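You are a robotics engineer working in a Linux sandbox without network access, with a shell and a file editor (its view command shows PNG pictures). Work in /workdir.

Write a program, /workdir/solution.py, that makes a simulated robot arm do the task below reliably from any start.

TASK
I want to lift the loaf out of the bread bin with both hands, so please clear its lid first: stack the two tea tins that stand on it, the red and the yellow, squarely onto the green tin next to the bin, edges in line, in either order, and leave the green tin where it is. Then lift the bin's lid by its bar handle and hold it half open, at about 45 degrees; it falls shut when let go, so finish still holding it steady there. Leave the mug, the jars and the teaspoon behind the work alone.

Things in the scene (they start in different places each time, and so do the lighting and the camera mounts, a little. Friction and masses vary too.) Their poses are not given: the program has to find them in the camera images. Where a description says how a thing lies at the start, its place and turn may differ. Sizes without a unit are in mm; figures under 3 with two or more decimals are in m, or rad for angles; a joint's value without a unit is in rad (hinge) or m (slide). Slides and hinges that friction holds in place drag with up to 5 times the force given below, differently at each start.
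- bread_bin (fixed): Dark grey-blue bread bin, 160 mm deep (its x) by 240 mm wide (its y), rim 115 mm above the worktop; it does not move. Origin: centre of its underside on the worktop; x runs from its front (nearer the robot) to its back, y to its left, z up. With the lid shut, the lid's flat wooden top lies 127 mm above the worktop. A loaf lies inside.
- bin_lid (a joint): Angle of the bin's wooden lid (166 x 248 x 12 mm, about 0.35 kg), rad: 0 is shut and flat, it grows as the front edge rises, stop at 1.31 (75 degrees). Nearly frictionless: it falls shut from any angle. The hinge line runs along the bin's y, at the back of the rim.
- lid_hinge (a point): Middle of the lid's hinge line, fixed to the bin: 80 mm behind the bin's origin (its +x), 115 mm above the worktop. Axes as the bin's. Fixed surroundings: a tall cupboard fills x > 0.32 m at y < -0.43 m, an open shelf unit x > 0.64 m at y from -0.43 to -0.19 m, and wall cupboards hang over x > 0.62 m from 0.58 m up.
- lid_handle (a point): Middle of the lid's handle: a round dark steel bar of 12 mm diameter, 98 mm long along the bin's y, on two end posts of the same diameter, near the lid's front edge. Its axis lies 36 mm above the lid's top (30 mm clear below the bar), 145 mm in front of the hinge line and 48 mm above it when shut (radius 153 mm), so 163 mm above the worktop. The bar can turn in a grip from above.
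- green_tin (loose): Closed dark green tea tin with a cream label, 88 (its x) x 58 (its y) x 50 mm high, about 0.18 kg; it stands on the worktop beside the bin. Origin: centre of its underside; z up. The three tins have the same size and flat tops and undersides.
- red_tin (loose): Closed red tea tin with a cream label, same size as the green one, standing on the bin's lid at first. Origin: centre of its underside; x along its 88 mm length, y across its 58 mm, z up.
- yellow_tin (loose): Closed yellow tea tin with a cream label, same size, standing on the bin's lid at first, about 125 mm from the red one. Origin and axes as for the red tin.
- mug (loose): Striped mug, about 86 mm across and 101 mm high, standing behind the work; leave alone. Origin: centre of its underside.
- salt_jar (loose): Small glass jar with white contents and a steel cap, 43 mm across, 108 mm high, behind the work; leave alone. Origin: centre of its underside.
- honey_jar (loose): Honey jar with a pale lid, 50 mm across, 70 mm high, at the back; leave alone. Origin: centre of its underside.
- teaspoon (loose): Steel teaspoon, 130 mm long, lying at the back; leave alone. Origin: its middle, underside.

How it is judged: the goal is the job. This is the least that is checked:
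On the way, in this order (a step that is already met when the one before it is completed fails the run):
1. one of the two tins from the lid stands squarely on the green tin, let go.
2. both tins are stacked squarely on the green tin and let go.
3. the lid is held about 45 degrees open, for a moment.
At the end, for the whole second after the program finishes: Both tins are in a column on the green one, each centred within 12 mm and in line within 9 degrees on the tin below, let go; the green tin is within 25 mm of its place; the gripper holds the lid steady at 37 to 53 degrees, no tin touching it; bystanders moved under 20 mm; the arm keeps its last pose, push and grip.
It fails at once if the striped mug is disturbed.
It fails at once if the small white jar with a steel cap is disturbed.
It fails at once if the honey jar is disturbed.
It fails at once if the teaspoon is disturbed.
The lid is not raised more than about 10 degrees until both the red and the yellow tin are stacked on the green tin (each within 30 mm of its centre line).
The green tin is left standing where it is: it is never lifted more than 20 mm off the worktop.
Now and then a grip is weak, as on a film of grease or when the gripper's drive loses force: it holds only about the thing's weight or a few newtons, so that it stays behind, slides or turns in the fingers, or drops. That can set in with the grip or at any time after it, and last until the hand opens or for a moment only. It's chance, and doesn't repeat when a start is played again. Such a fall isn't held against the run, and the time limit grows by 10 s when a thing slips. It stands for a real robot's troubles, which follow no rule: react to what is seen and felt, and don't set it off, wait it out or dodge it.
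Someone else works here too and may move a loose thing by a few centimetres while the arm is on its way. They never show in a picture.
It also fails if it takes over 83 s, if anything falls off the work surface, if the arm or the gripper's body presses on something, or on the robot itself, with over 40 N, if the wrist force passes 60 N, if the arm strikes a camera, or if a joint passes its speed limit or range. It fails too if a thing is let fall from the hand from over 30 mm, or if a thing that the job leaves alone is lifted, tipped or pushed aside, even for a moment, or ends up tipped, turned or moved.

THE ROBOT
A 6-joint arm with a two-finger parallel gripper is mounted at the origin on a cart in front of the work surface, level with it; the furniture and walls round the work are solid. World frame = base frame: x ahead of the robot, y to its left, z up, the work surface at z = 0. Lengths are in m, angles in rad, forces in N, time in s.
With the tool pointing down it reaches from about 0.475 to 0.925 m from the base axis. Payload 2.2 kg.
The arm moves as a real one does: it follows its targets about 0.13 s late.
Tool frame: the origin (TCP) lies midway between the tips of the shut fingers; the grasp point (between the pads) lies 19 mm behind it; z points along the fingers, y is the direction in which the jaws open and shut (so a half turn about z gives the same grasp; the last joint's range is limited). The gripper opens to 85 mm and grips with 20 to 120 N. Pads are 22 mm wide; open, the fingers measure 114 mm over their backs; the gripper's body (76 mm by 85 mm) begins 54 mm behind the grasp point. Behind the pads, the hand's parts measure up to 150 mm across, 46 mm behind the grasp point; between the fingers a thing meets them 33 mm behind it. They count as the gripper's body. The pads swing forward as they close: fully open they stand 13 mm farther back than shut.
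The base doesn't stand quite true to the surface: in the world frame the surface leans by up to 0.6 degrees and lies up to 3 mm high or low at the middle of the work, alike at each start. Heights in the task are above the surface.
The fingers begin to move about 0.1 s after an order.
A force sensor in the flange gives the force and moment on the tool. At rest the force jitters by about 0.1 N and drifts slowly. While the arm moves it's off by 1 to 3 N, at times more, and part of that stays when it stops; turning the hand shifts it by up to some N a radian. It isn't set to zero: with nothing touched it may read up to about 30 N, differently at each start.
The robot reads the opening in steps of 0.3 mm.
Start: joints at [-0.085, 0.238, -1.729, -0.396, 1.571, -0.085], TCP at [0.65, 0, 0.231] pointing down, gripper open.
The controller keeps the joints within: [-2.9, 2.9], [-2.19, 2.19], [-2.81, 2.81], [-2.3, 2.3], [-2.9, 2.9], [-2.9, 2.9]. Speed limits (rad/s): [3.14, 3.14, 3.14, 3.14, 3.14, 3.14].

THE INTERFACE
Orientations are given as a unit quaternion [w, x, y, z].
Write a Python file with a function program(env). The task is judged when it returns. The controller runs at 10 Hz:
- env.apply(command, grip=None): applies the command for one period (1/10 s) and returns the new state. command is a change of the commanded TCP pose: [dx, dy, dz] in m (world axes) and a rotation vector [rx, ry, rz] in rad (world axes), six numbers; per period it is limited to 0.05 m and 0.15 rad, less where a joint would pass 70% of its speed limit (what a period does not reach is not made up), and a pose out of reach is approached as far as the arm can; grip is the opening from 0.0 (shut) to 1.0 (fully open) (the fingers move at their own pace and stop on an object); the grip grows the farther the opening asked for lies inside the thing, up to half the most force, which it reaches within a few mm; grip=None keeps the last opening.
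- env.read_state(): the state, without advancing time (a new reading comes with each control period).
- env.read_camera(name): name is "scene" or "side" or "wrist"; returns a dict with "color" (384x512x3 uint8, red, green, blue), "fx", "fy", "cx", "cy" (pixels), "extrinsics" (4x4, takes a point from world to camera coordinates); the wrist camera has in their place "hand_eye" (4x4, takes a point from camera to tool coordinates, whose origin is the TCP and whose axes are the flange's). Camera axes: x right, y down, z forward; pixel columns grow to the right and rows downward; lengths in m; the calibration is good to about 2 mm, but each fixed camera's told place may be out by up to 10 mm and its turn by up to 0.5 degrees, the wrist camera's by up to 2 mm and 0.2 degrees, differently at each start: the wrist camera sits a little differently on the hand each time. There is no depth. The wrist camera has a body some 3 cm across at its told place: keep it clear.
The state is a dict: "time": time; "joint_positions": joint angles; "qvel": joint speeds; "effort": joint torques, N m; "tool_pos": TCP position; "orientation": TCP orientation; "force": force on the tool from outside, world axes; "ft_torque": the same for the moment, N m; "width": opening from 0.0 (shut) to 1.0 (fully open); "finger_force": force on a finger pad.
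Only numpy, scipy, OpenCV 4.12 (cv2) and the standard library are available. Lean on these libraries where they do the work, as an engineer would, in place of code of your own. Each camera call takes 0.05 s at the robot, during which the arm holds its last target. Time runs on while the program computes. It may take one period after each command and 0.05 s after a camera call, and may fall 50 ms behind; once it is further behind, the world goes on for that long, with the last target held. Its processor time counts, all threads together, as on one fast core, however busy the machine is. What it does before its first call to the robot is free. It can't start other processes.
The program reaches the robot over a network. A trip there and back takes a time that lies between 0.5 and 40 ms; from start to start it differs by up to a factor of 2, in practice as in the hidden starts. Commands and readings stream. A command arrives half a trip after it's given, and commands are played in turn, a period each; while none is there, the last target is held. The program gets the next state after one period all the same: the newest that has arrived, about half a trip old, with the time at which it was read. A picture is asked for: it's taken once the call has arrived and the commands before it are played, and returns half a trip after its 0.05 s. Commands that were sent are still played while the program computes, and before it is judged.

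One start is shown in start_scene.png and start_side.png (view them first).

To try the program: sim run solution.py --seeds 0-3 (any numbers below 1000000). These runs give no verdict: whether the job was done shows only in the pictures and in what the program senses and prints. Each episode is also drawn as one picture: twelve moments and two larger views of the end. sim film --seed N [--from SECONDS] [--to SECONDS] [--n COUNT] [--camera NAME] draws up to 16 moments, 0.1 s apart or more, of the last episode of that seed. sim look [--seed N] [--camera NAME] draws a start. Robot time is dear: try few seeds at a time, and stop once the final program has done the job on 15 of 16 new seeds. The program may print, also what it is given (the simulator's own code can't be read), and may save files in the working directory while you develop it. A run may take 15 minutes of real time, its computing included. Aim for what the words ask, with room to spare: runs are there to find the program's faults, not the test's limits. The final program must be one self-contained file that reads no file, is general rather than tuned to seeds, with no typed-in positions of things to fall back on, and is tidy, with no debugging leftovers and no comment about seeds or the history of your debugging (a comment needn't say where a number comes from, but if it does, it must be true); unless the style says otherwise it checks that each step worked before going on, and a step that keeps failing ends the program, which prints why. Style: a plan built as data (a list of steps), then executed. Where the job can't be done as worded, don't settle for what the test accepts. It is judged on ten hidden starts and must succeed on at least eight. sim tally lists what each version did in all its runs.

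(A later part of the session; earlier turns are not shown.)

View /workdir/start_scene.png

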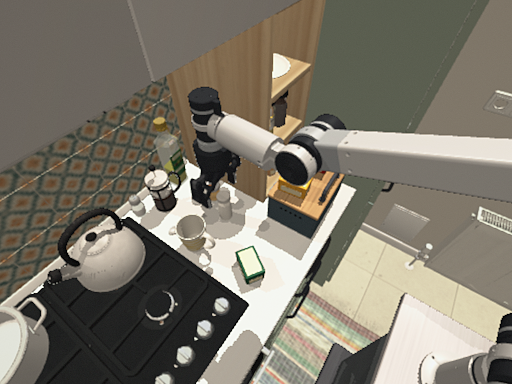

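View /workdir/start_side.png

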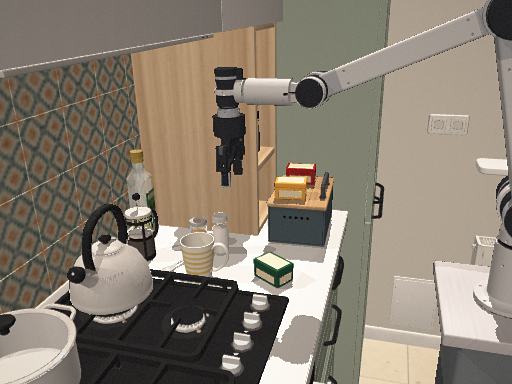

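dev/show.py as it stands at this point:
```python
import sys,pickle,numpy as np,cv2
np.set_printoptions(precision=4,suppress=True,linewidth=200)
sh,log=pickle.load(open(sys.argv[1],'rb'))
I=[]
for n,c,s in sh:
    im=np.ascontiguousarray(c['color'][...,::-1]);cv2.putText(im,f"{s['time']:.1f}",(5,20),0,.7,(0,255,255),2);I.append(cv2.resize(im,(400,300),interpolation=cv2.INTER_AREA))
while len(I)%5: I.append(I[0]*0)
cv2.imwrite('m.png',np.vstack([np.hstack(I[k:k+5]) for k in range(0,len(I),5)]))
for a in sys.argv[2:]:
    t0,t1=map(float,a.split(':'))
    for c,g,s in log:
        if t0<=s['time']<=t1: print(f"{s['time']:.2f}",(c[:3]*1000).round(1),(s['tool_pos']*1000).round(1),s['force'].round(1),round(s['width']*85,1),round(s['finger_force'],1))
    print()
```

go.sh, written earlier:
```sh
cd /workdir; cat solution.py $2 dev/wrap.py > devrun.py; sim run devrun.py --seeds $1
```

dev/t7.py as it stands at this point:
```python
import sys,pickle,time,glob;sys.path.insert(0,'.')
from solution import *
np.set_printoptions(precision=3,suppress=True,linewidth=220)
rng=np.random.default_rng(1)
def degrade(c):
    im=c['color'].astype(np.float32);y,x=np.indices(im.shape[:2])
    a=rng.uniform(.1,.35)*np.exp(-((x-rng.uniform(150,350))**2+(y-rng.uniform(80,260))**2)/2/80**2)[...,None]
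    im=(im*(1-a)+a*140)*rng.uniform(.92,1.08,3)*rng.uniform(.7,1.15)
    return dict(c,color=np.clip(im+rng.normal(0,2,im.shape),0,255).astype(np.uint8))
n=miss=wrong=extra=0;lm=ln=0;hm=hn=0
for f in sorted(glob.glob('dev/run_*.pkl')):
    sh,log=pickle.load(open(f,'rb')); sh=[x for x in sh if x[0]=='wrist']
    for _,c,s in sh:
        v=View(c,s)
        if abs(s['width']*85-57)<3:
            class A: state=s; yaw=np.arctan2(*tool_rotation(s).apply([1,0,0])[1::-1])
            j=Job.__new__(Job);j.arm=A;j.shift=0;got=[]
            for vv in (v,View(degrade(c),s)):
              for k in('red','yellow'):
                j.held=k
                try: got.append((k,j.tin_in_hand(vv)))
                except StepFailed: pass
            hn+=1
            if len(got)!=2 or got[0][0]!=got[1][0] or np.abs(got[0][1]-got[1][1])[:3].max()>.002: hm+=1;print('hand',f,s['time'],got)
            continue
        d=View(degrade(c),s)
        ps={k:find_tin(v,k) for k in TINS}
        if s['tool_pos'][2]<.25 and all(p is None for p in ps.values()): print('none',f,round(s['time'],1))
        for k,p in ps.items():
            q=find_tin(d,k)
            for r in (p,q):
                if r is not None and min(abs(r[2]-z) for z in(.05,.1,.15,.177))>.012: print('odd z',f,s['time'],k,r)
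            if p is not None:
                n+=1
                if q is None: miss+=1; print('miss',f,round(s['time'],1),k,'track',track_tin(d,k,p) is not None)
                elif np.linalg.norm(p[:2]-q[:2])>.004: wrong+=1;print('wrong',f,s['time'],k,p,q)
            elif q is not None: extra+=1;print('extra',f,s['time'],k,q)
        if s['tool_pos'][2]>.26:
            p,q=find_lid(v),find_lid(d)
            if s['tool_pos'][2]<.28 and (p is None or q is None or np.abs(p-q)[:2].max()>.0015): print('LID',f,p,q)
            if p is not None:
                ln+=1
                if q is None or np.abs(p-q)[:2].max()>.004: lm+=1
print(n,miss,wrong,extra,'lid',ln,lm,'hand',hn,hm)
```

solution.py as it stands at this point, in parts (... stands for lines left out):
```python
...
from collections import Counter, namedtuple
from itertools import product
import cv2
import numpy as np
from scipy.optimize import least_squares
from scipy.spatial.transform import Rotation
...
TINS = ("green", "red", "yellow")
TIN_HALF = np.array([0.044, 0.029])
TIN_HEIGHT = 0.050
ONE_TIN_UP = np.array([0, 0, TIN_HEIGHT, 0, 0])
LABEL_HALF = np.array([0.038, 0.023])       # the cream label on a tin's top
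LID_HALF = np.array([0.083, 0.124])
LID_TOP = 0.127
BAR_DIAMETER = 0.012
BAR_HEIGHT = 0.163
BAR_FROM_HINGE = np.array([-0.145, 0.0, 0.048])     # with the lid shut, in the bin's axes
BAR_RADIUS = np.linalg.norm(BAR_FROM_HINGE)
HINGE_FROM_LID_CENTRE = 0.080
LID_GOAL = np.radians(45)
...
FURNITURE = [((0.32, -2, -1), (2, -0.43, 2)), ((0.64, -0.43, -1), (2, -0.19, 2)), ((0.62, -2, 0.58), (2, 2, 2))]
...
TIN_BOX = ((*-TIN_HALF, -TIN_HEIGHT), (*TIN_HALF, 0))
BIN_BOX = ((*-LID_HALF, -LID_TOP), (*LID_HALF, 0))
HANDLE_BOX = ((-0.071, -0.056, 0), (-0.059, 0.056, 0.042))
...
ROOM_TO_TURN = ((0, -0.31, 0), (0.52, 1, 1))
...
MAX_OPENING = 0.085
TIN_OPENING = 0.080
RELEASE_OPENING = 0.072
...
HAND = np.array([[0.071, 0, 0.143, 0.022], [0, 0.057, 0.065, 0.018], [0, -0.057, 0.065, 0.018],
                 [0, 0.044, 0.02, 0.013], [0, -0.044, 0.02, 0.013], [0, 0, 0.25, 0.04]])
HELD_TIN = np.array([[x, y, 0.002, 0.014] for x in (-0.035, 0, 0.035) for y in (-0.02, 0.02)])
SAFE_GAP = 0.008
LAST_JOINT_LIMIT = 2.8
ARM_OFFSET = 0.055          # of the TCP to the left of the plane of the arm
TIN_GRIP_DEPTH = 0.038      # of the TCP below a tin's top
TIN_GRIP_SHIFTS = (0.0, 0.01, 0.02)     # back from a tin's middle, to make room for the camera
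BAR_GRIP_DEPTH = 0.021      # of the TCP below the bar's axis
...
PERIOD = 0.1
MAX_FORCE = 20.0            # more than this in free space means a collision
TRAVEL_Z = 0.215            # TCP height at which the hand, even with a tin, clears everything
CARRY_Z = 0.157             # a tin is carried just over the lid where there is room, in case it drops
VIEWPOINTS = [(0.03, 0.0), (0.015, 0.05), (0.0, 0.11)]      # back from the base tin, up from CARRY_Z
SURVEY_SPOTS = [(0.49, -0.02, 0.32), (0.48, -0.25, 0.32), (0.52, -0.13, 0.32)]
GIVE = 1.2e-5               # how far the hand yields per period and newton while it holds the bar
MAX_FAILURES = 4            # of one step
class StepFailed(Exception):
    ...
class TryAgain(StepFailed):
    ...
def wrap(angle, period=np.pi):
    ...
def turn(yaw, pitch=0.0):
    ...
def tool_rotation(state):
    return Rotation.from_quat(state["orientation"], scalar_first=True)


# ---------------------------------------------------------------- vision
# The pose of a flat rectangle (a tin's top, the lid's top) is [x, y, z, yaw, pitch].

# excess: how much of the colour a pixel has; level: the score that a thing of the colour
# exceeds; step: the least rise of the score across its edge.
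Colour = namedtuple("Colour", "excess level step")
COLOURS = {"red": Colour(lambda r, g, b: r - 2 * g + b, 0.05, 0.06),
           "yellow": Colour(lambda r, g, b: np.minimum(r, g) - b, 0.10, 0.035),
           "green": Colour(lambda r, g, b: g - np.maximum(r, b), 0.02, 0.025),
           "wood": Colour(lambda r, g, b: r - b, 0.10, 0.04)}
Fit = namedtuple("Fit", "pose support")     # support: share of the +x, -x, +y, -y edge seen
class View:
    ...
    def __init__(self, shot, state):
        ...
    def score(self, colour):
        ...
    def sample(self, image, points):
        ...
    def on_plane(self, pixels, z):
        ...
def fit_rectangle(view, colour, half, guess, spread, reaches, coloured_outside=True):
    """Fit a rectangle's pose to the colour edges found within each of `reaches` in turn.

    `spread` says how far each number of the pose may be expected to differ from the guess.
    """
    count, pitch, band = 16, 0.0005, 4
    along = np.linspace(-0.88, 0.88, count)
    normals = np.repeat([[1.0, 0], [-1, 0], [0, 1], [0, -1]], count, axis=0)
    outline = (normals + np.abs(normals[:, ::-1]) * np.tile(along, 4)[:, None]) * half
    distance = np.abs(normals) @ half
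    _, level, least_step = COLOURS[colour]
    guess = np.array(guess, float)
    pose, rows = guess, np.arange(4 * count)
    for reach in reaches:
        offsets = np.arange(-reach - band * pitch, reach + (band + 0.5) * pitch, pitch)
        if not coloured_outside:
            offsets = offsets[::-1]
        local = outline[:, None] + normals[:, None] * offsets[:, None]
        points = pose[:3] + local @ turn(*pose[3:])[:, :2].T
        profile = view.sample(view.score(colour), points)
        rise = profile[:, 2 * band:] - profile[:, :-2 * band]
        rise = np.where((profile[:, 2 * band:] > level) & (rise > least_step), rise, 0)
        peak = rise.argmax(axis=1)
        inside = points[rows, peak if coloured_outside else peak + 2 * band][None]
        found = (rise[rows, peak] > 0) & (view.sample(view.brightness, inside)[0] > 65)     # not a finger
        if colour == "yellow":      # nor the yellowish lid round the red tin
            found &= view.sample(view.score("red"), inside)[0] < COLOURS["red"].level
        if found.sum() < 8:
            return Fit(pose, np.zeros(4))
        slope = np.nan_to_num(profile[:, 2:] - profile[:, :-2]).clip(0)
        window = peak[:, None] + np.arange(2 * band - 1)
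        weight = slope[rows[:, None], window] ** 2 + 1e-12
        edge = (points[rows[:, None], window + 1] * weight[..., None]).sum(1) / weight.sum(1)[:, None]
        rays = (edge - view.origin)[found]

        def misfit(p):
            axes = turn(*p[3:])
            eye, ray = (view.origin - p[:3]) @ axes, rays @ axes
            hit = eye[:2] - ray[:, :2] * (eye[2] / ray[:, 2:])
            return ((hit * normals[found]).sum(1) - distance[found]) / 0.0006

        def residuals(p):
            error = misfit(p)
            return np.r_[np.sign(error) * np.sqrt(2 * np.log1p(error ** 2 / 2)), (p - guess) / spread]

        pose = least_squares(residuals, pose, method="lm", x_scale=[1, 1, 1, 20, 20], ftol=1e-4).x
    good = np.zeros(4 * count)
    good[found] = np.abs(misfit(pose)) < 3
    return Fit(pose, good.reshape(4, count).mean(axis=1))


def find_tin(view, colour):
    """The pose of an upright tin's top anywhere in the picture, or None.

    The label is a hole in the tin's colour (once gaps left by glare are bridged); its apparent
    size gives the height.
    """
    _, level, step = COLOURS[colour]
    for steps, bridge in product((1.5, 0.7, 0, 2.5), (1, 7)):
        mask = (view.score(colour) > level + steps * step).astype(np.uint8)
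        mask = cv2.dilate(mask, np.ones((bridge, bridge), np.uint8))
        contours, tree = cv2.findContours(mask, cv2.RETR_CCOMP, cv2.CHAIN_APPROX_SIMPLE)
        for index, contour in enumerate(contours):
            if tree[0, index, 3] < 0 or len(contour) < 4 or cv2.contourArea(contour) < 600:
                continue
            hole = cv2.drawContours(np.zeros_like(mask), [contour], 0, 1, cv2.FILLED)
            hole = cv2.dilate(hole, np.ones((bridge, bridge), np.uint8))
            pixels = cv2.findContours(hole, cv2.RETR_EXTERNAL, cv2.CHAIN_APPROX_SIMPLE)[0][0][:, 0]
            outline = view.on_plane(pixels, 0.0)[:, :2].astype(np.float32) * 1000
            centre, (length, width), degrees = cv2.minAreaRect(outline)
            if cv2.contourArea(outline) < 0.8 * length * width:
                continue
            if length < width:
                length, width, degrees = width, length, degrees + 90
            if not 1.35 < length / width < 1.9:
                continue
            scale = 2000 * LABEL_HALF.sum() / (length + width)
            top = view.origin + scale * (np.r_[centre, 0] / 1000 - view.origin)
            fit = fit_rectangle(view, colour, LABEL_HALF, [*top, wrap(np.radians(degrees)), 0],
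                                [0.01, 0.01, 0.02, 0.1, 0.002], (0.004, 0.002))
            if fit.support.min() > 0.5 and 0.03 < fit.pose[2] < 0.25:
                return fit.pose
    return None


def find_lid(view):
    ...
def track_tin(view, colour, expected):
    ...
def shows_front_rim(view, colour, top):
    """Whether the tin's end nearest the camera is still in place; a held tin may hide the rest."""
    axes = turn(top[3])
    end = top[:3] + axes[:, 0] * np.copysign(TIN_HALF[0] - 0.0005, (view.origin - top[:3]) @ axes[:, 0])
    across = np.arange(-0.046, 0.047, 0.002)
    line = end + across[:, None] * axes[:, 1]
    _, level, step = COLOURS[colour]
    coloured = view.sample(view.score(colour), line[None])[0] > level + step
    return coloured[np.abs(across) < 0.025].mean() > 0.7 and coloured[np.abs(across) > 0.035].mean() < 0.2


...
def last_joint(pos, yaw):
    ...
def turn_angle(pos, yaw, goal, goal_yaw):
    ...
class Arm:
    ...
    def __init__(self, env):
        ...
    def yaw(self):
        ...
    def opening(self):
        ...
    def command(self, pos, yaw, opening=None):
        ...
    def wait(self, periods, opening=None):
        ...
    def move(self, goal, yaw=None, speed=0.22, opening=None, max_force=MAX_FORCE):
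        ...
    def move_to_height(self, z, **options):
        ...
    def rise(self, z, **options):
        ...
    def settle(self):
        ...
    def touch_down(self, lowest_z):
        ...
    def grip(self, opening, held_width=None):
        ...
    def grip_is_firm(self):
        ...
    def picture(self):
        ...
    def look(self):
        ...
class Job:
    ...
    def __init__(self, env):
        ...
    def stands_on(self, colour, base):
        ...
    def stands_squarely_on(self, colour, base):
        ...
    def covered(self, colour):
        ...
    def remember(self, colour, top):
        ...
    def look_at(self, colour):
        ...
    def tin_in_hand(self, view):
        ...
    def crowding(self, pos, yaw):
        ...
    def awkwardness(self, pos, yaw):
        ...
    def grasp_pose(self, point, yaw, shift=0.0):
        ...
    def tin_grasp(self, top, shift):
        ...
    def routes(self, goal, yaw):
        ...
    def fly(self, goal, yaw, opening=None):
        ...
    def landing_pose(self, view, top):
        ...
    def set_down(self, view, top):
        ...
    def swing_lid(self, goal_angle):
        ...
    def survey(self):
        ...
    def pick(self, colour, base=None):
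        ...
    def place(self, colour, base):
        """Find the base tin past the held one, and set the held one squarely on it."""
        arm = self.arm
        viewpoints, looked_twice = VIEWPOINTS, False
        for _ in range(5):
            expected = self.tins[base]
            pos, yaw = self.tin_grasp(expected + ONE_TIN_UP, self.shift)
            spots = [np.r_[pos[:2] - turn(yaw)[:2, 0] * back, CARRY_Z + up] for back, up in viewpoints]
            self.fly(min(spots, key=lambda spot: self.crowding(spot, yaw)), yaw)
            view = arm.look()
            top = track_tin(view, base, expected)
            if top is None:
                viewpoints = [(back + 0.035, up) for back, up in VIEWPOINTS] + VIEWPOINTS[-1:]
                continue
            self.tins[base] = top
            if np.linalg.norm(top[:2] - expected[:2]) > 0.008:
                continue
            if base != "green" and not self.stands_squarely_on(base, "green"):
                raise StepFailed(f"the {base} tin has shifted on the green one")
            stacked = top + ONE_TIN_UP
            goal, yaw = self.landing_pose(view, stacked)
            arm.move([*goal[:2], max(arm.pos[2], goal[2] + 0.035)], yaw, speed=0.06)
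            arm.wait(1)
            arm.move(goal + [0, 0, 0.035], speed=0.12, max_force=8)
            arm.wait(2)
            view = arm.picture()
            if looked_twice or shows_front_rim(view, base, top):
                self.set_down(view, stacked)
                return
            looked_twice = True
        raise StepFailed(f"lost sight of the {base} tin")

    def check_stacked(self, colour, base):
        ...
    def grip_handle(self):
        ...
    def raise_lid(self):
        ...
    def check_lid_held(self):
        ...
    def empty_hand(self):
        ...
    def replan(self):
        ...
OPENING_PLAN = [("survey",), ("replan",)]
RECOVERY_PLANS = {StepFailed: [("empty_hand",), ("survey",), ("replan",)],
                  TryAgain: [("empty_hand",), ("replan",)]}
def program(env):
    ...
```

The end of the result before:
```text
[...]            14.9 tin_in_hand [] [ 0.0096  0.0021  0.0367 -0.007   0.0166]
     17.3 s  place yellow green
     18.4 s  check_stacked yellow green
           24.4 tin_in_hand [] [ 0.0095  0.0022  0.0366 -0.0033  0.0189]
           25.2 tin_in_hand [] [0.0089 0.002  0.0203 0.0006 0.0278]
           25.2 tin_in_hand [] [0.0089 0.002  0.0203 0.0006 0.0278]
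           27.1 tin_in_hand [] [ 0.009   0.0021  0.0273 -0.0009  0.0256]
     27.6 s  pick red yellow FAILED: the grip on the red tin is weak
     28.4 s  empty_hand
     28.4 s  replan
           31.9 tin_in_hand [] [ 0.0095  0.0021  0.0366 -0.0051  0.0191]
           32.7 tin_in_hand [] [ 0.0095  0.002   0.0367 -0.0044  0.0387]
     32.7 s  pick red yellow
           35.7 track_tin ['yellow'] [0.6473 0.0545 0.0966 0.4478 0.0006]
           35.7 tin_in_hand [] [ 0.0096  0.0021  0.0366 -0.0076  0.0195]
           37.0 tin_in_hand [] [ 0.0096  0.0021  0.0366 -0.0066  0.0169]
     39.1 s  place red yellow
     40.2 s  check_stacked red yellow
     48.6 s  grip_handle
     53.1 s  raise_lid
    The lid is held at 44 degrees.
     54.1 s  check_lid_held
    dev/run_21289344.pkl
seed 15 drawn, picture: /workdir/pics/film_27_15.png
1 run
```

```bash
cd /workdir; cat > dev/t10.py <<'E'
import sys,pickle;sys.path.insert(0,'.')
from solution import *
np.set_printoptions(precision=2,suppress=True,linewidth=250)
sh,log=pickle.load(open('dev/run_21289344.pkl','rb'))
n,c,s=[x for x in sh if x[2]['time']>11][0];v=View(c,s);print(s['time'])
top=np.array([0.6449,0.0541,0.0494,0.4462,0]);ax=turn(top[3])
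for e in (.041,.0435,.045,.047):
    line=top[:3]+ax[:,0]*e+np.arange(-.046,.047,.004)[:,None]*ax[:,1]
    print(e,v.sample(v.score('green'),line[None])[0])
cv2.imwrite('m.png',cv2.resize(c['color'][90:250,150:360,::-1],None,fx=4,fy=4))
E
python3 dev/t10.py
```

View /workdir/m.png

```text
11.6333
0.041 [-0.01 -0.01 -0.   -0.01 -0.01  0.08  0.08  0.06  0.06  0.06  0.06  0.06  0.06  0.06  0.06  0.06  0.06  0.07  0.09 -0.01 -0.01 -0.01 -0.01 -0.02]
0.0435 [-0.01 -0.01 -0.   -0.   -0.01  0.05  0.07  0.05  0.04  0.04  0.04  0.04  0.04  0.04  0.04  0.04  0.04  0.04  0.02 -0.01 -0.01 -0.01 -0.01 -0.02]
0.045 [-0.   -0.01 -0.   -0.01 -0.01 -0.    0.01  0.01  0.   -0.   -0.   -0.   -0.   -0.   -0.01 -0.    0.02 -0.   -0.01 -0.01 -0.01 -0.01 -0.02 -0.02]
0.047 [-0.01 -0.01 -0.   -0.01 -0.01 -0.   -0.    0.   -0.01 -0.01 -0.01 -0.01 -0.01 -0.01 -0.01 -0.01 -0.   -0.01 -0.01 -0.01 -0.01 -0.01 -0.02 -0.02]
```

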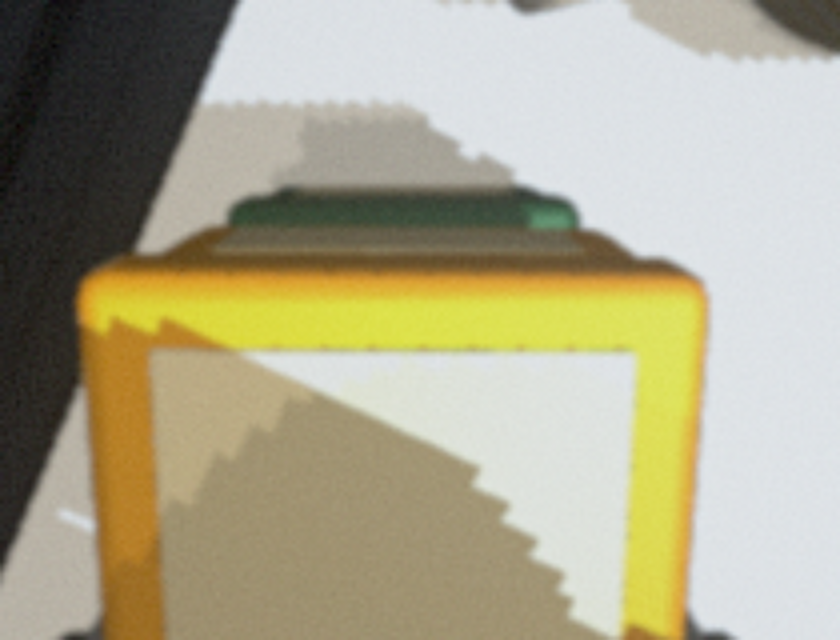

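```bash
cd /workdir; python3 - <<'E'
s=open('solution.py').read()
i=s.index("    axes = turn(top[3])\n    end =");j=s.index("    return coloured[")
s=s[:i]+'''    axes = turn(top[3])
    along = np.copysign(np.linspace(LABEL_HALF[0] + 0.001, TIN_HALF[0], 4), (view.origin - top[:3]) @ axes[:, 0])
    across = np.arange(-0.046, 0.047, 0.002)
    band = top[:3] + along[:, None, None] * axes[:, 0] + across[:, None] * axes[:, 1]
    _, level, step = COLOURS[colour]
    coloured = view.sample(view.score(colour), band).max(axis=0) > level + step
'''+s[j:]
open('solution.py','w').write(s)
E
python3 dev/t3.py | tail -14 | cut -c20- | head -12; sim run solution.py --seeds 100-107 | tee val1.txt | grep -E "^seed|peaks|FAIL|Giving|held at|Error|Trace"
```

```text
l green [1, 0, 0, 0, 0, 0]
l yellow [1, 0, 0, 0, 0, 0]
l green [1, 0, 0, 0, 0, 0]
l red [1, 0, 0, 0, 0, 0]
l green [1, 0, 0, 0, 0, 0]
l red [1, 0, 0, 0, 0, 0]
l green [1, 0, 0, 0, 0, 0]
l red [1, 0, 0, 0, 0, 0]
l green [1, 0, 0, 0, 0, 0]
l red [1, 0, 0, 0, 0, 0]
l green [1, 0, 0, 0, 0, 0]
l yellow [1, 0, 0, 0, 0, 0]
seed 100: ran (42.33 s)
  peaks (forces smoothed over 0.04 s; joint_speed as a share of its limit): {'wrist_N': 22.37, 'joint_speed': 0.44}
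    The lid is held at 45 degrees.
seed 101: ran (41.68 s)
  peaks (forces smoothed over 0.04 s; joint_speed as a share of its limit): {'wrist_N': 26.79, 'joint_speed': 0.43}
    The lid is held at 44 degrees.
seed 102: ran (43.27 s)
  peaks (forces smoothed over 0.04 s; joint_speed as a share of its limit): {'wrist_N': 23.62, 'joint_speed': 0.56}
    The lid is held at 45 degrees.
seed 103: ran (60.33 s)
  peaks (forces smoothed over 0.04 s; joint_speed as a share of its limit): {'wrist_N': 26.3, 'joint_speed': 0.57}
     23.2 s  pick yellow red FAILED: the grip on the yellow tin is weak
     30.2 s  pick yellow red FAILED: the grip on the yellow tin is weak
    The lid is held at 45 degrees.
seed 104: ran (42.29 s)
  peaks (forces smoothed over 0.04 s; joint_speed as a share of its limit): {'wrist_N': 20.13, 'joint_speed': 0.43}
    The lid is held at 45 degrees.
seed 105: ran (43.71 s)
  peaks (forces smoothed over 0.04 s; joint_speed as a share of its limit): {'wrist_N': 23.65, 'joint_speed': 0.51}
    The lid is held at 45 degrees.
seed 106: ran (60.8 s)
  peaks (forces smoothed over 0.04 s; joint_speed as a share of its limit): {'wrist_N': 22.04, 'joint_speed': 0.44}
      5.7 s  survey FAILED: cannot find the green tin standing upright
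    The lid is held at 44 degrees.
seed 107: ran (44.48 s)
  peaks (forces smoothed over 0.04 s; joint_speed as a share of its limit): {'wrist_N': 23.14, 'joint_speed': 0.42}
    The lid is held at 44 degrees.
seed 100 drawn, picture: /workdir/pics/film_35_100.png
seed 101 drawn, picture: /workdir/pics/film_35_101.png
seed 102 drawn, picture: /workdir/pics/film_35_102.png
seed 103 drawn, picture: /workdir/pics/film_35_103.png
seed 104 drawn, picture: /workdir/pics/film_35_104.png
seed 105 drawn, picture: /workdir/pics/film_35_105.png
seed 106 drawn, picture: /workdir/pics/film_35_106.png
seed 107 drawn, picture: /workdir/pics/film_35_107.png
```

```bash
cd /workdir; grep -A22 "^seed 106: " val1.txt; sim film --seed 106 --from 1.5 --to 9 --n 12 --camera wrist; cat > dev/ends.py <<'E'
import sys,glob,cv2,numpy as np
I=[]
for s in sys.argv[1:]:
    f=sorted(glob.glob(f'pics/film_*_{s}.png'),key=lambda x:int(x.split('_')[1]))[-1];im=cv2.imread(f)
    a,b=im[0:225,0:300],im[450:675,900:1200]
    sc=np.vstack([cv2.resize(x[80:185,70:220],(215,150),interpolation=2) for x in(a,b)])
    t=np.hstack([sc,im[775:1075,760:1060]]).copy();cv2.putText(t,s,(220,25),0,.8,(0,255,255),2);I.append(t)
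while len(I)%3:I.append(I[0]*0)
cv2.imwrite('m.png',np.vstack([np.hstack(I[k:k+3]) for k in range(0,len(I),3)]))
E
python3 dev/ends.py $(seq 100 107); ls -t pics | head -1
```

View /workdir/m.png

```text
seed 106: ran (60.8 s)
  peaks (forces smoothed over 0.04 s; joint_speed as a share of its limit): {'wrist_N': 22.04, 'joint_speed': 0.44}
  printed:
      5.7 s  survey FAILED: cannot find the green tin standing upright
      6.6 s  empty_hand
     10.3 s  survey
     10.3 s  replan
     14.6 s  pick yellow green
     24.0 s  place yellow green
     25.1 s  check_stacked yellow green
     33.2 s  pick red yellow
     44.7 s  place red yellow
     45.8 s  check_stacked red yellow
     54.2 s  grip_handle
     58.5 s  raise_lid
    The lid is held at 44 degrees.
     59.5 s  check_lid_held
seed 107: ran (44.48 s)
  peaks (forces smoothed over 0.04 s; joint_speed as a share of its limit): {'wrist_N': 23.14, 'joint_speed': 0.42}
  printed:
      3.6 s  survey
      3.6 s  replan
      9.2 s  pick red green
picture: /workdir/pics/part_2_106.png
part_2_106.png
```

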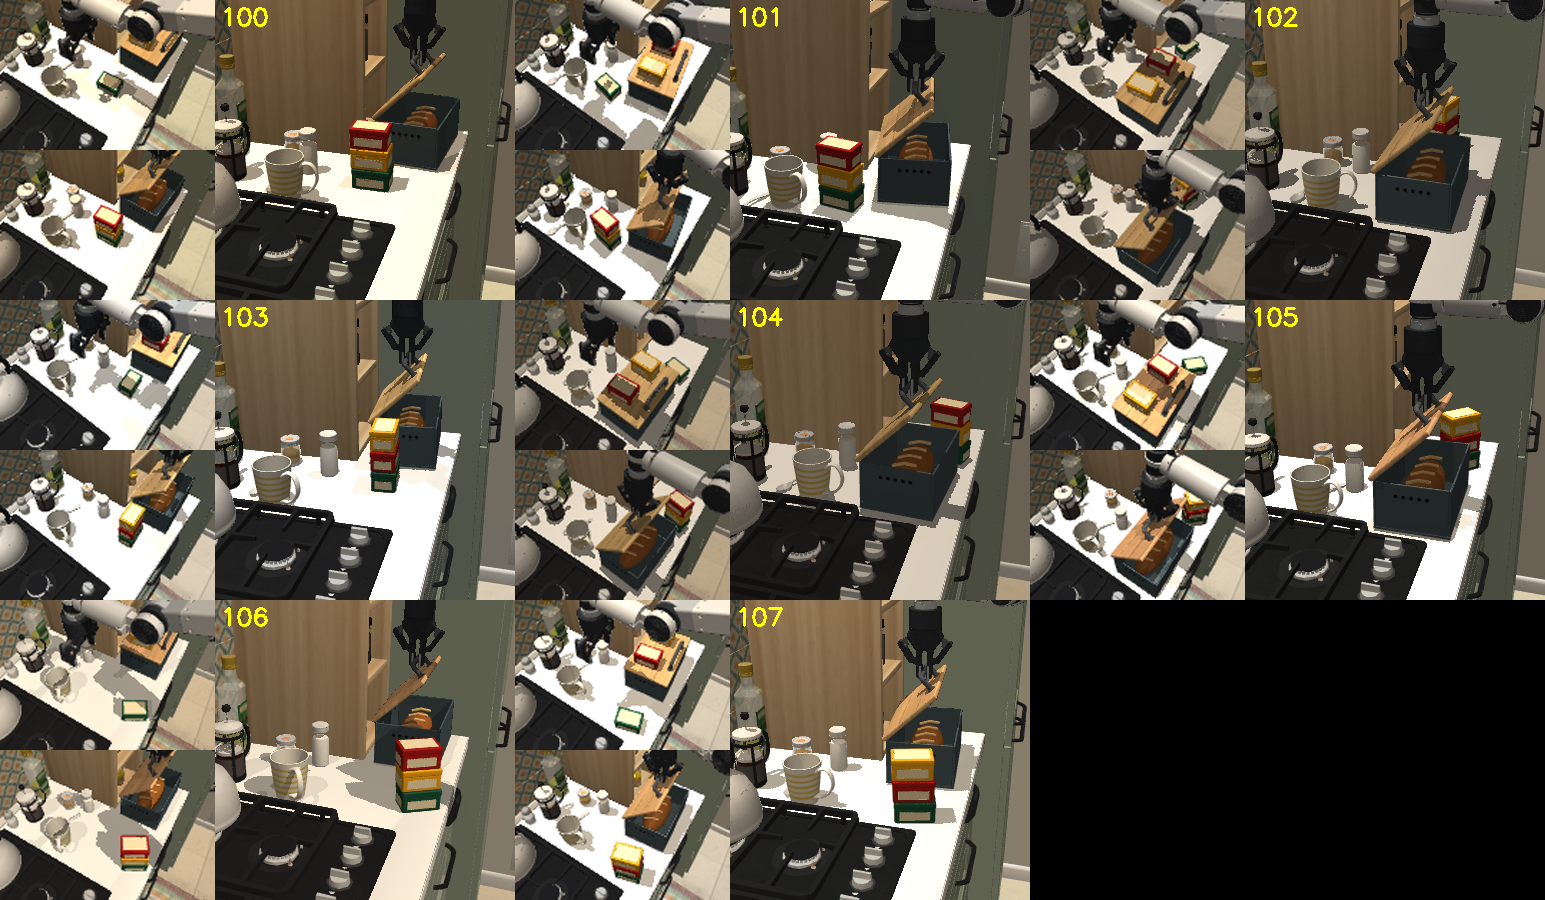

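```bash
cd /workdir; cat > dev/f4.py <<'E'

def _stop(s): raise RuntimeError('stop')
Job.grip_handle=_stop
E
bash dev/go.sh 106 dev/f4.py | grep -v -e in_hand -e File; f=$(ls -t dev/run_*|head -1); python3 dev/show.py $f; cat > dev/t11.py <<E
import sys,pickle;sys.path.insert(0,'.')
from solution import *
sh,log=pickle.load(open('$f','rb'))
out=[]
for n,cam,s in sh[:3]:
    v=View(cam,s);sc=cv2.applyColorMap(np.clip((v.score('green')+.05)/.15*255,0,255).astype(np.uint8),cv2.COLORMAP_TURBO)
    out.append(np.vstack([cam['color'][...,::-1],sc]))
cv2.imwrite('m0.png',np.hstack(out))
E
python3 dev/t11.py
```

View /workdir/m0.png

View /workdir/m.png

```text
seed 106: ran (51.08 s)
  peaks (forces smoothed over 0.04 s; joint_speed as a share of its limit): {'wrist_N': 9.45, 'joint_speed': 0.39}
  printed:
           2.0 find_tin ['yellow'] [ 0.5435 -0.2276  0.1788  0.0532  0.0001]
           3.7 find_tin ['red'] [ 0.544  -0.3535  0.1816  0.131  -0.    ]
           3.7 find_tin ['yellow'] [ 0.5441 -0.226   0.1775  0.0532  0.    ]
           3.7 find_lid [] [ 0.5294 -0.2906  0.1291 -0.0085 -0.0001]
           5.1 find_tin ['red'] [ 0.5442 -0.3515  0.1836  0.1372  0.    ]
           5.1 find_tin ['yellow'] [ 0.5434 -0.2272  0.1776  0.053   0.0001]
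      5.1 s  survey FAILED: cannot find the green tin standing upright
      5.9 s  empty_hand
           7.1 find_tin ['yellow'] [ 0.5436 -0.2276  0.1786  0.053  -0.0001]
           8.8 find_tin ['red'] [ 0.544  -0.3536  0.1814  0.1317 -0.    ]
           8.8 find_tin ['yellow'] [ 0.5441 -0.226   0.1775  0.054   0.    ]
           10.2 find_tin ['red'] [ 0.5442 -0.3515  0.1836  0.1369  0.0001]
           10.2 find_tin ['yellow'] [ 0.5434 -0.2273  0.1776  0.0539  0.0001]
     10.2 s  survey FAILED: cannot find the green tin standing upright
     11.1 s  empty_hand
           12.3 find_tin ['green'] [ 0.4666 -0.008   0.0536  0.5047 -0.0002]
           12.3 find_tin ['yellow'] [ 0.5436 -0.2275  0.1786  0.0537 -0.0001]
           13.9 find_tin ['red'] [ 0.544  -0.3536  0.1815  0.1322 -0.    ]
           13.9 find_tin ['yellow'] [ 0.5441 -0.226   0.1775  0.0546 -0.    ]
     13.9 s  survey
     13.9 s  replan
           15.2 find_tin ['yellow'] [ 0.5425 -0.2265  0.1778  0.0534  0.0005]
           16.2 find_tin ['yellow'] [ 0.5423 -0.2266  0.1784  0.0527  0.0008]
     18.2 s  pick yellow green
           20.4 track_tin ['green'] [ 0.4651 -0.0093  0.0517  0.5034 -0.0002]
           23.5 track_tin ['green'] [ 0.4652 -0.009   0.051   0.5045 -0.0002]
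     27.7 s  place yellow green
           28.8 find_tin ['yellow'] [ 0.4669 -0.0083  0.0993  0.5068  0.0006]
     28.8 s  check_stacked yellow green
           33.8 find_tin ['red'] [ 0.5453 -0.3533  0.1798  0.1346 -0.0004]
           34.8 find_tin ['red'] [ 0.5453 -0.3532  0.1801  0.1341 -0.0006]
     36.8 s  pick red yellow
           42.6 track_tin ['yellow'] [ 0.4677 -0.008   0.098   0.507   0.0006]
           45.0 track_tin ['yellow'] [ 0.4677 -0.0079  0.0972  0.5071  0.0006]
     48.4 s  place red yellow
           49.5 find_tin ['red'] [ 0.4698 -0.0073  0.1498  0.5002  0.0003]
     49.5 s  check_stacked red yellow
    Traceback (most recent call last):
    RuntimeError: stop
    
    dev/run_21512341.pkl
seed 106 drawn, picture: /workdir/pics/film_36_106.png
1 run
```

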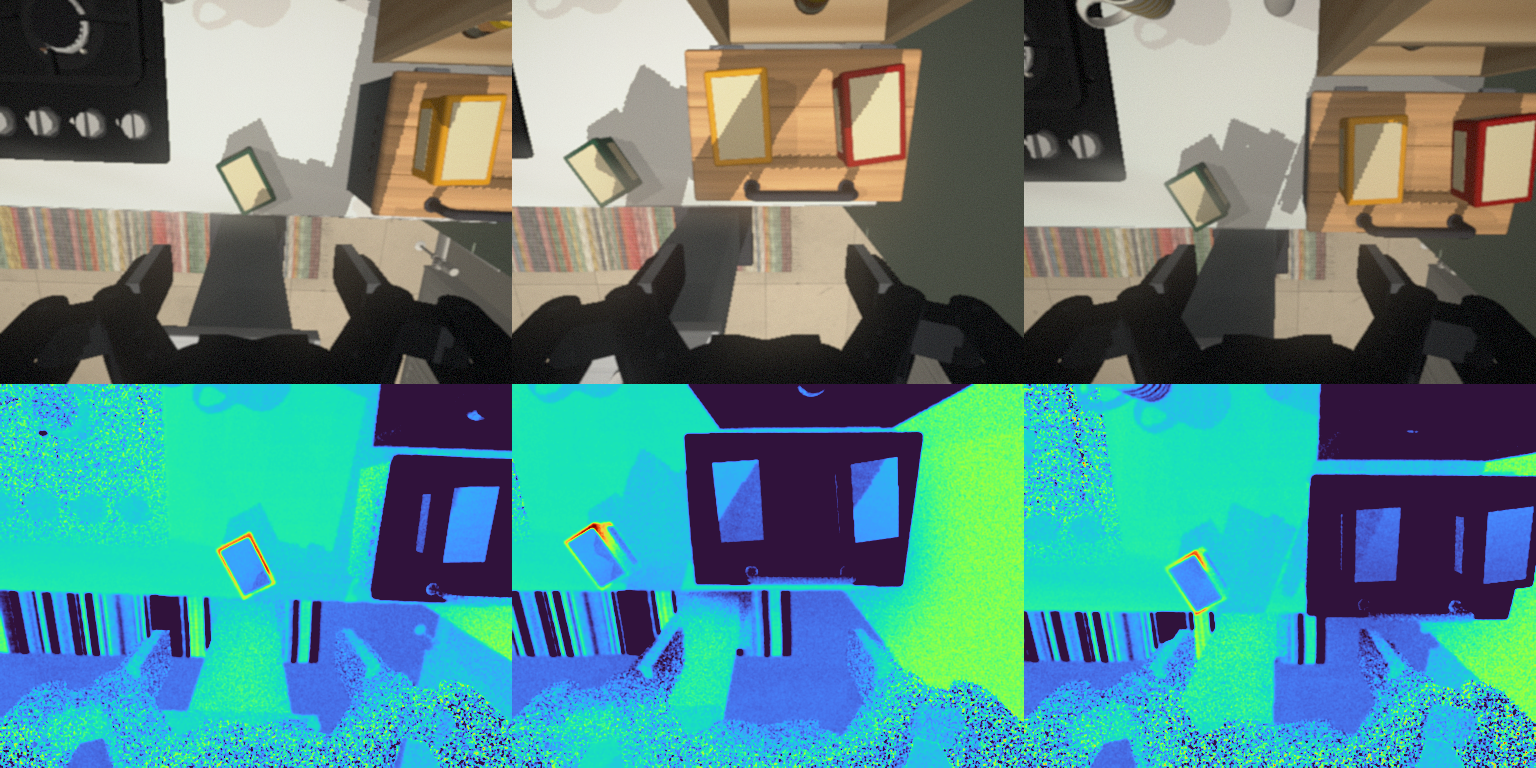

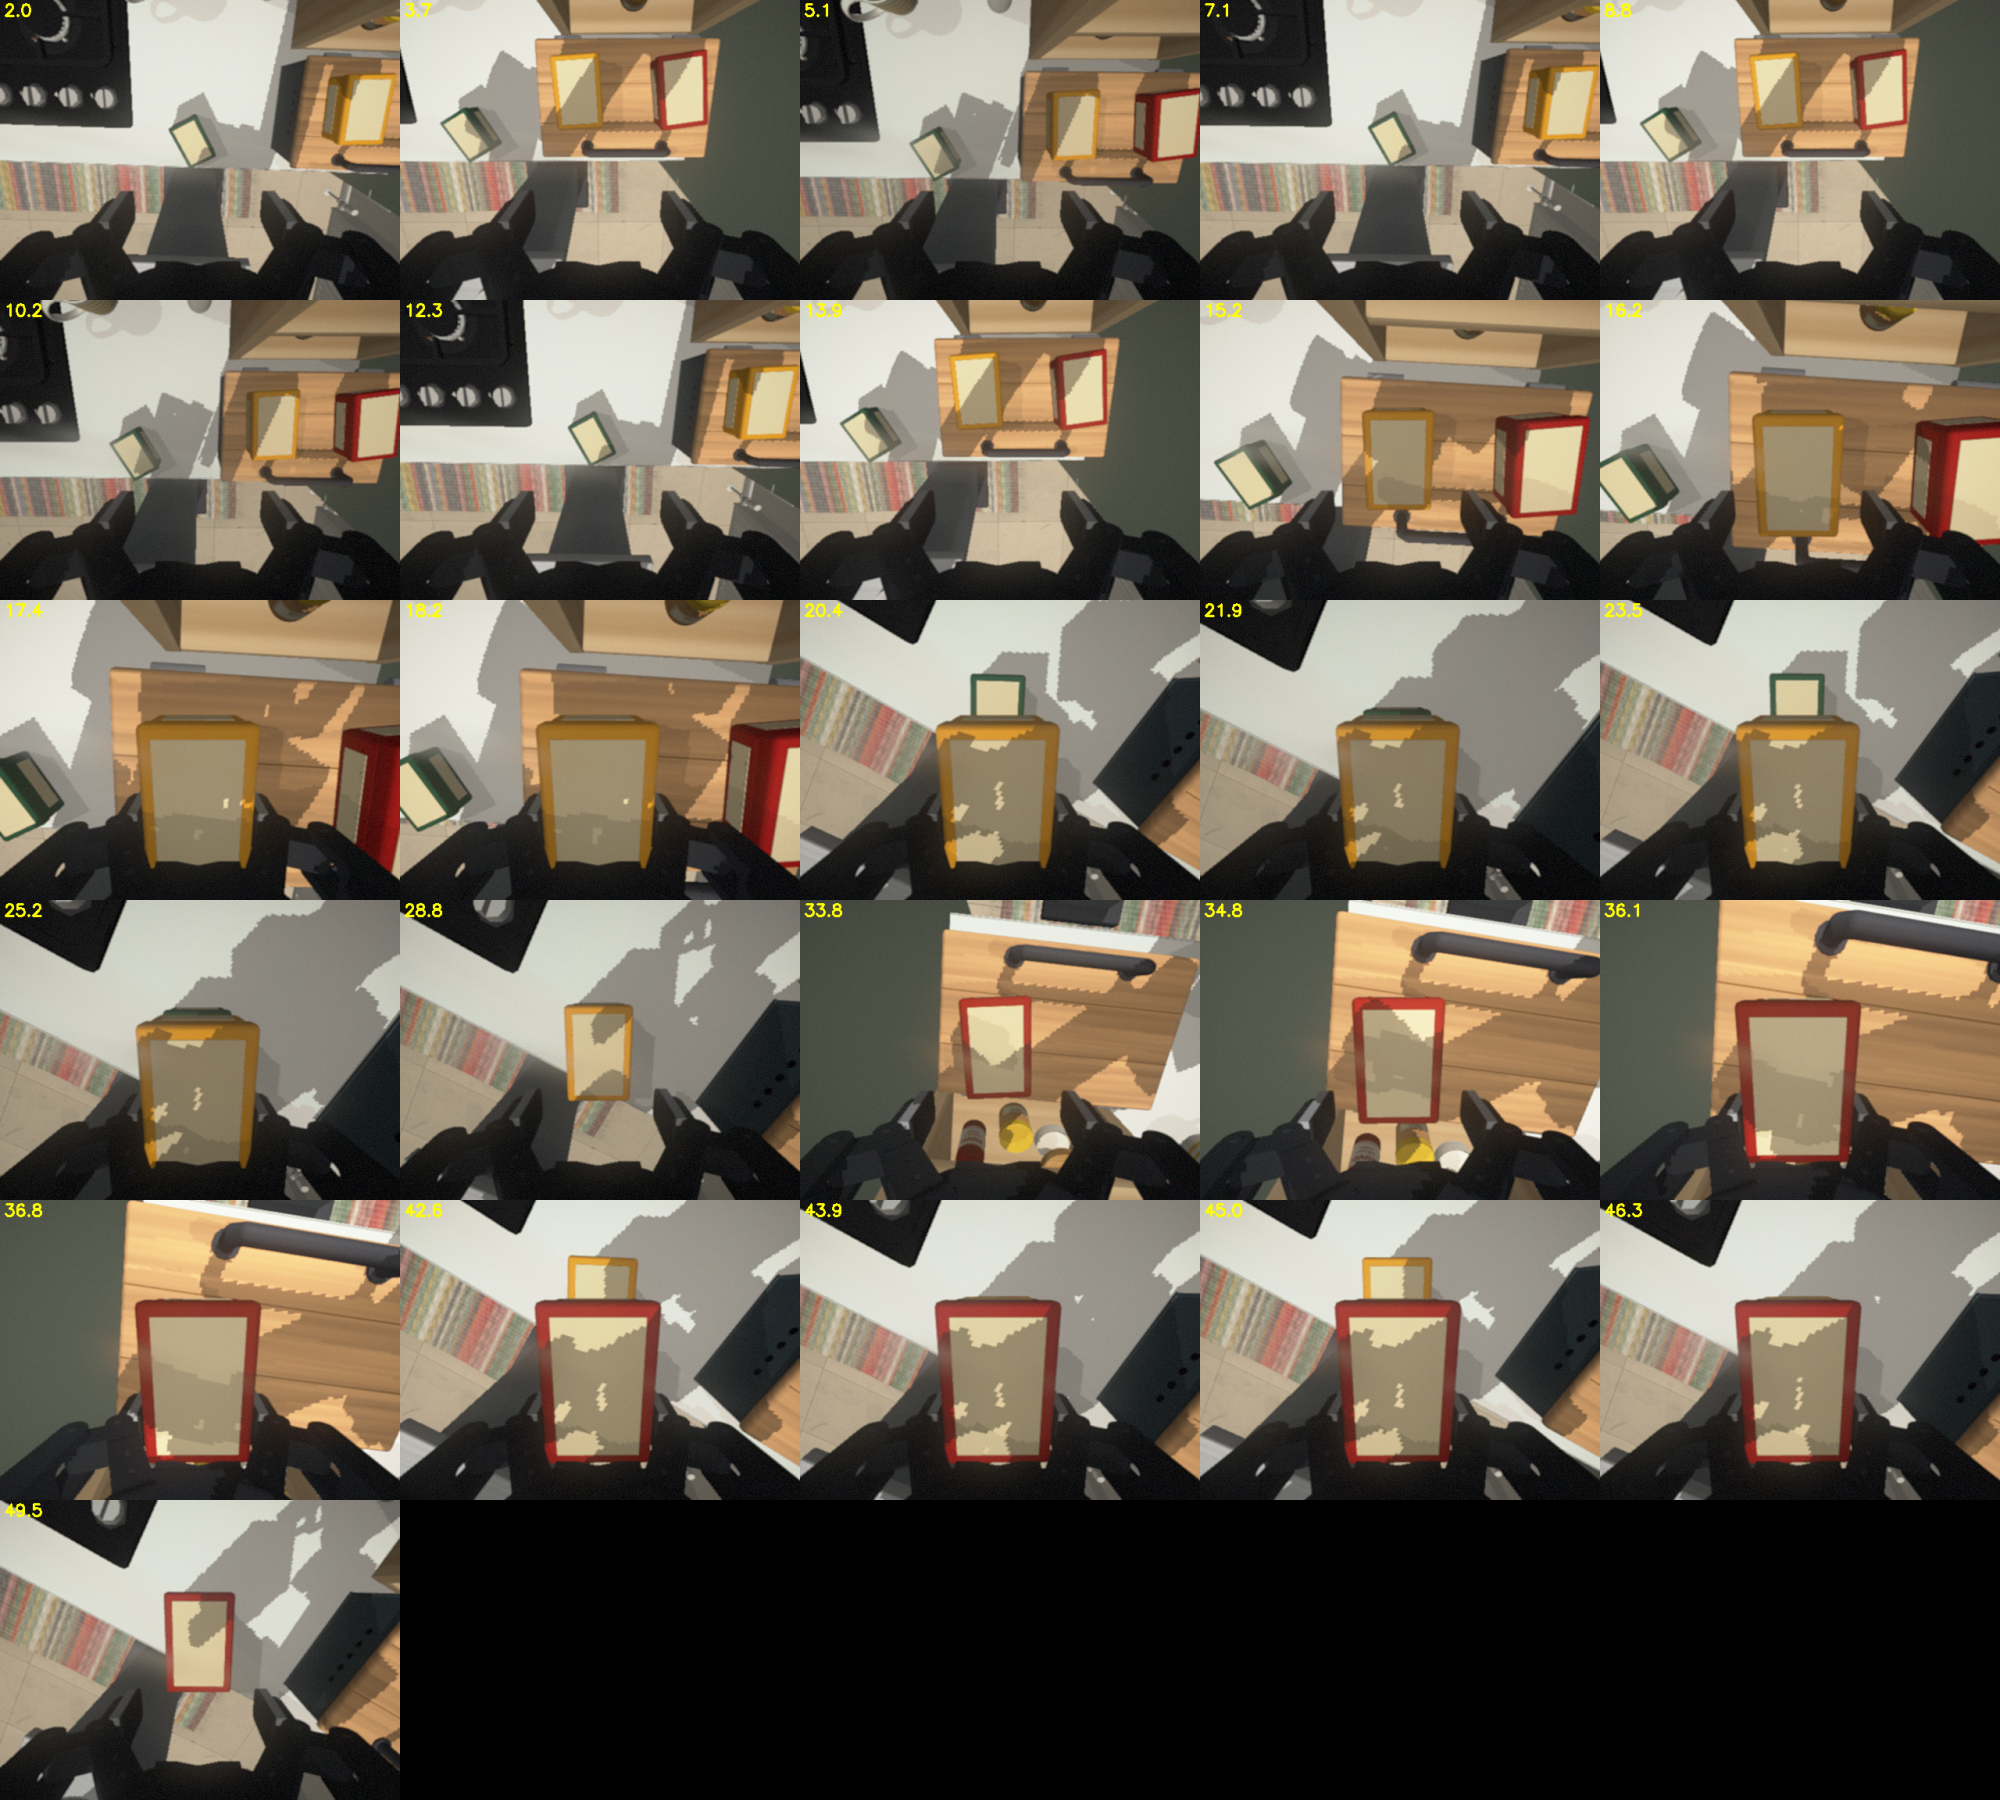

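```bash
cd /workdir; cp solution.py dev/v_a.py; python3 - <<'E'
s=open('solution.py').read()
def rep(a,b):
    global s
    assert s.count(a)==1,(s.count(a),a)
    s=s.replace(a,b)
def between(a,b,new):
    global s
    i=s.index(a);j=s.index(b,i);s=s[:i]+new+s[j:]
rep("lambda r, g, b: g - np.maximum(r, b), 0.02, 0.025)","lambda r, g, b: g - r, -0.005, 0.022)")
rep("product((1.5, 0.7, 0, 2.5), (1, 7))","product((1.5, 0.7, 0, 2.5, 3.5), (1, 7))")
between('        if colour == "yellow":',"        if found.sum()",'''        if coloured_outside:
            # A label is plain up to its edge; this rules out the outline of a tin of another colour.
            deeper = inside - 0.007 * normals @ turn(*pose[3:])[:, :2].T
            dip = view.sample(view.score(colour), deeper)[0] - view.sample(view.score(colour), inside)[0]
            found &= (dip < least_step) & (view.sample(view.score("red"), deeper)[0] < 2 * COLOURS["red"].level)
            if colour == "yellow":      # the lid is yellowish too
                found &= view.sample(view.score("red"), inside)[0] < COLOURS["red"].level
''')
rep('''found &= (dip < least_step) & (view.sample(view.score("red"), deeper)[0] < 2 * COLOURS["red"].level)''','found &= dip < least_step')
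rep("viewpoints, looked_twice = VIEWPOINTS, False","viewpoints = VIEWPOINTS\n        check_rim = self.shift < 0.015      # a tin gripped farther back hides the base's rim")
rep("if looked_twice or shows_front_rim","if not check_rim or shows_front_rim")
rep("            looked_twice = True\n","            check_rim = False       # go up again for a proper look, and trust that\n")
open('solution.py','w').write(s)
E
sed -i 's/rng.uniform(.1,.35)/rng.uniform(.15,.5)/' dev/t7.py; python3 dev/t7.py; python3 dev/t3.py | tail -14 | cut -c20-; sed 's/from solution import/sys.path.insert(0,"dev");from v_a import/' dev/t7.py > dev/t7a.py; python3 dev/t7a.py | tail -1
```

```text
odd z dev/run_19950529.pkl 2.0833 green [ 0.493 -0.243  0.064 -0.961  0.   ]
miss dev/run_19950529.pkl 3.4 yellow track True
odd z dev/run_20117357.pkl 1.6917 green [ 0.454 -0.279  0.065  1.329 -0.001]
odd z dev/run_20117357.pkl 1.6917 green [ 0.454 -0.279  0.064  1.328 -0.001]
miss dev/run_20122139.pkl 4.6 yellow track True
odd z dev/run_20152021.pkl 1.6917 green [ 0.488 -0.288  0.064 -0.897  0.   ]
odd z dev/run_20152021.pkl 1.6917 green [ 0.488 -0.289  0.064 -0.897  0.   ]
miss dev/run_20168758.pkl 3.2 green track True
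miss dev/run_20168758.pkl 11.9 green track True
hand dev/run_20168758.pkl 17.5083 [('yellow', array([-0.001,  0.001,  0.037,  0.002,  0.005]))]
odd z dev/run_20436022.pkl 1.6917 green [ 0.474 -0.289  0.062 -0.096 -0.   ]
miss dev/run_20436022.pkl 3.0 yellow track True
miss dev/run_20436022.pkl 15.2 yellow track True
miss dev/run_20507308.pkl 19.4 yellow track True
miss dev/run_20507308.pkl 29.0 yellow track True
miss dev/run_20553414.pkl 3.0 yellow track True
none dev/run_20566153.pkl 7.8
extra dev/run_20566153.pkl 7.8333 yellow [ 0.55  -0.229  0.179  0.154 -0.001]
hand dev/run_20566153.pkl 9.1083 [('yellow', array([0.   , 0.   , 0.037, 0.001, 0.015]))]
odd z dev/run_20570803.pkl 1.6917 green [ 0.504 -0.312  0.066  0.177 -0.001]
odd z dev/run_20570803.pkl 1.6917 green [ 0.504 -0.312  0.065  0.177 -0.001]
miss dev/run_20584232.pkl 42.8 red track True
miss dev/run_20657912.pkl 6.2 yellow track True
miss dev/run_20657912.pkl 18.1 green track True
miss dev/run_20657912.pkl 24.5 green track True
miss dev/run_20793658.pkl 18.3 green track True
miss dev/run_20793658.pkl 23.5 green track True
miss dev/run_20847260.pkl 29.4 yellow track True
odd z dev/run_20850872.pkl 2.05 green [ 0.553 -0.275  0.066 -1.554  0.   ]
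odd z dev/run_20850872.pkl 2.05 green [ 0.553 -0.275  0.066 -1.553  0.   ]
odd z dev/run_20850872.pkl 5.1083 green [ 0.554 -0.278  0.065 -1.549  0.   ]
odd z dev/run_20850872.pkl 7.1917 green [ 0.553 -0.275  0.066 -1.55   0.   ]
odd z dev/run_20850872.pkl 7.1917 green [ 0.553 -0.275  0.066 -1.55   0.001]
odd z dev/run_20850872.pkl 10.2583 green [ 0.554 -0.278  0.065 -1.55   0.   ]
odd z dev/run_20850872.pkl 10.2583 green [ 0.554 -0.28   0.062 -1.549  0.   ]
odd z dev/run_20850872.pkl 12.3333 green [ 0.553 -0.275  0.066 -1.549  0.   ]
odd z dev/run_20850872.pkl 12.3333 green [ 0.553 -0.275  0.065 -1.549  0.   ]
odd z dev/run_20850872.pkl 13.7167 green [ 0.554 -0.278  0.062 -1.553  0.   ]
miss dev/run_20855479.pkl 5.5 yellow track True
hand dev/run_20855479.pkl 8.2833 [('yellow', array([-0.001,  0.002,  0.037, -0.001,  0.01 ]))]
hand dev/run_20855479.pkl 9.0667 [('yellow', array([-0.001,  0.002,  0.037, -0.   ,  0.018]))]
none dev/run_20855479.pkl 28.1
odd z dev/run_20863319.pkl 35.725 green [ 0.387 -0.094  0.07   0.    -0.   ]
extra dev/run_20863319.pkl 35.725 green [ 0.387 -0.094  0.07   0.    -0.   ]
miss dev/run_20892227.pkl 3.7 yellow track True
miss dev/run_20892227.pkl 5.5 yellow track True
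hand dev/run_20892227.pkl 13.3833 [('yellow', array([-0.002,  0.001,  0.037, -0.002,  0.013]))]
miss dev/run_20892227.pkl 17.0 yellow track True
miss dev/run_20892227.pkl 32.4 red track True
miss dev/run_21289344.pkl 3.7 yellow track True
miss dev/run_21289344.pkl 5.1 yellow track True
miss dev/run_21512341.pkl 16.2 yellow track True
hand dev/run_21512341.pkl 21.95 [('yellow', array([ 0.009,  0.   ,  0.037, -0.002,  0.02 ]))]
miss dev/run_21512341.pkl 28.8 yellow track True
miss dev/run_21512341.pkl 33.8 red track True
miss dev/run_21512341.pkl 34.8 red track True
417 27 0 2 lid 103 3 hand 228 6
l green [1, 0, 0, 0, 0, 0]
l yellow [1, 0, 0, 0, 0, 0]
l green [1, 0, 0, 0, 0, 0]
l red [1, 0, 0, 0, 0, 0]
l green [1, 0, 0, 0, 0, 0]
l red [1, 0, 0, 0, 0, 0]
l green [1, 0, 0, 0, 0, 0]
l red [1, 0, 0, 0, 0, 0]
l green [1, 0, 0, 0, 0, 0]
l red [1, 0, 0, 0, 0, 0]
l green [1, 0, 0, 0, 0, 0]
l yellow [1, 0, 0, 0, 0, 0]

.2686,  0.1489,  0.1405, -0.0005])]
411 33 1 3 lid 103 3 hand 228 4
```

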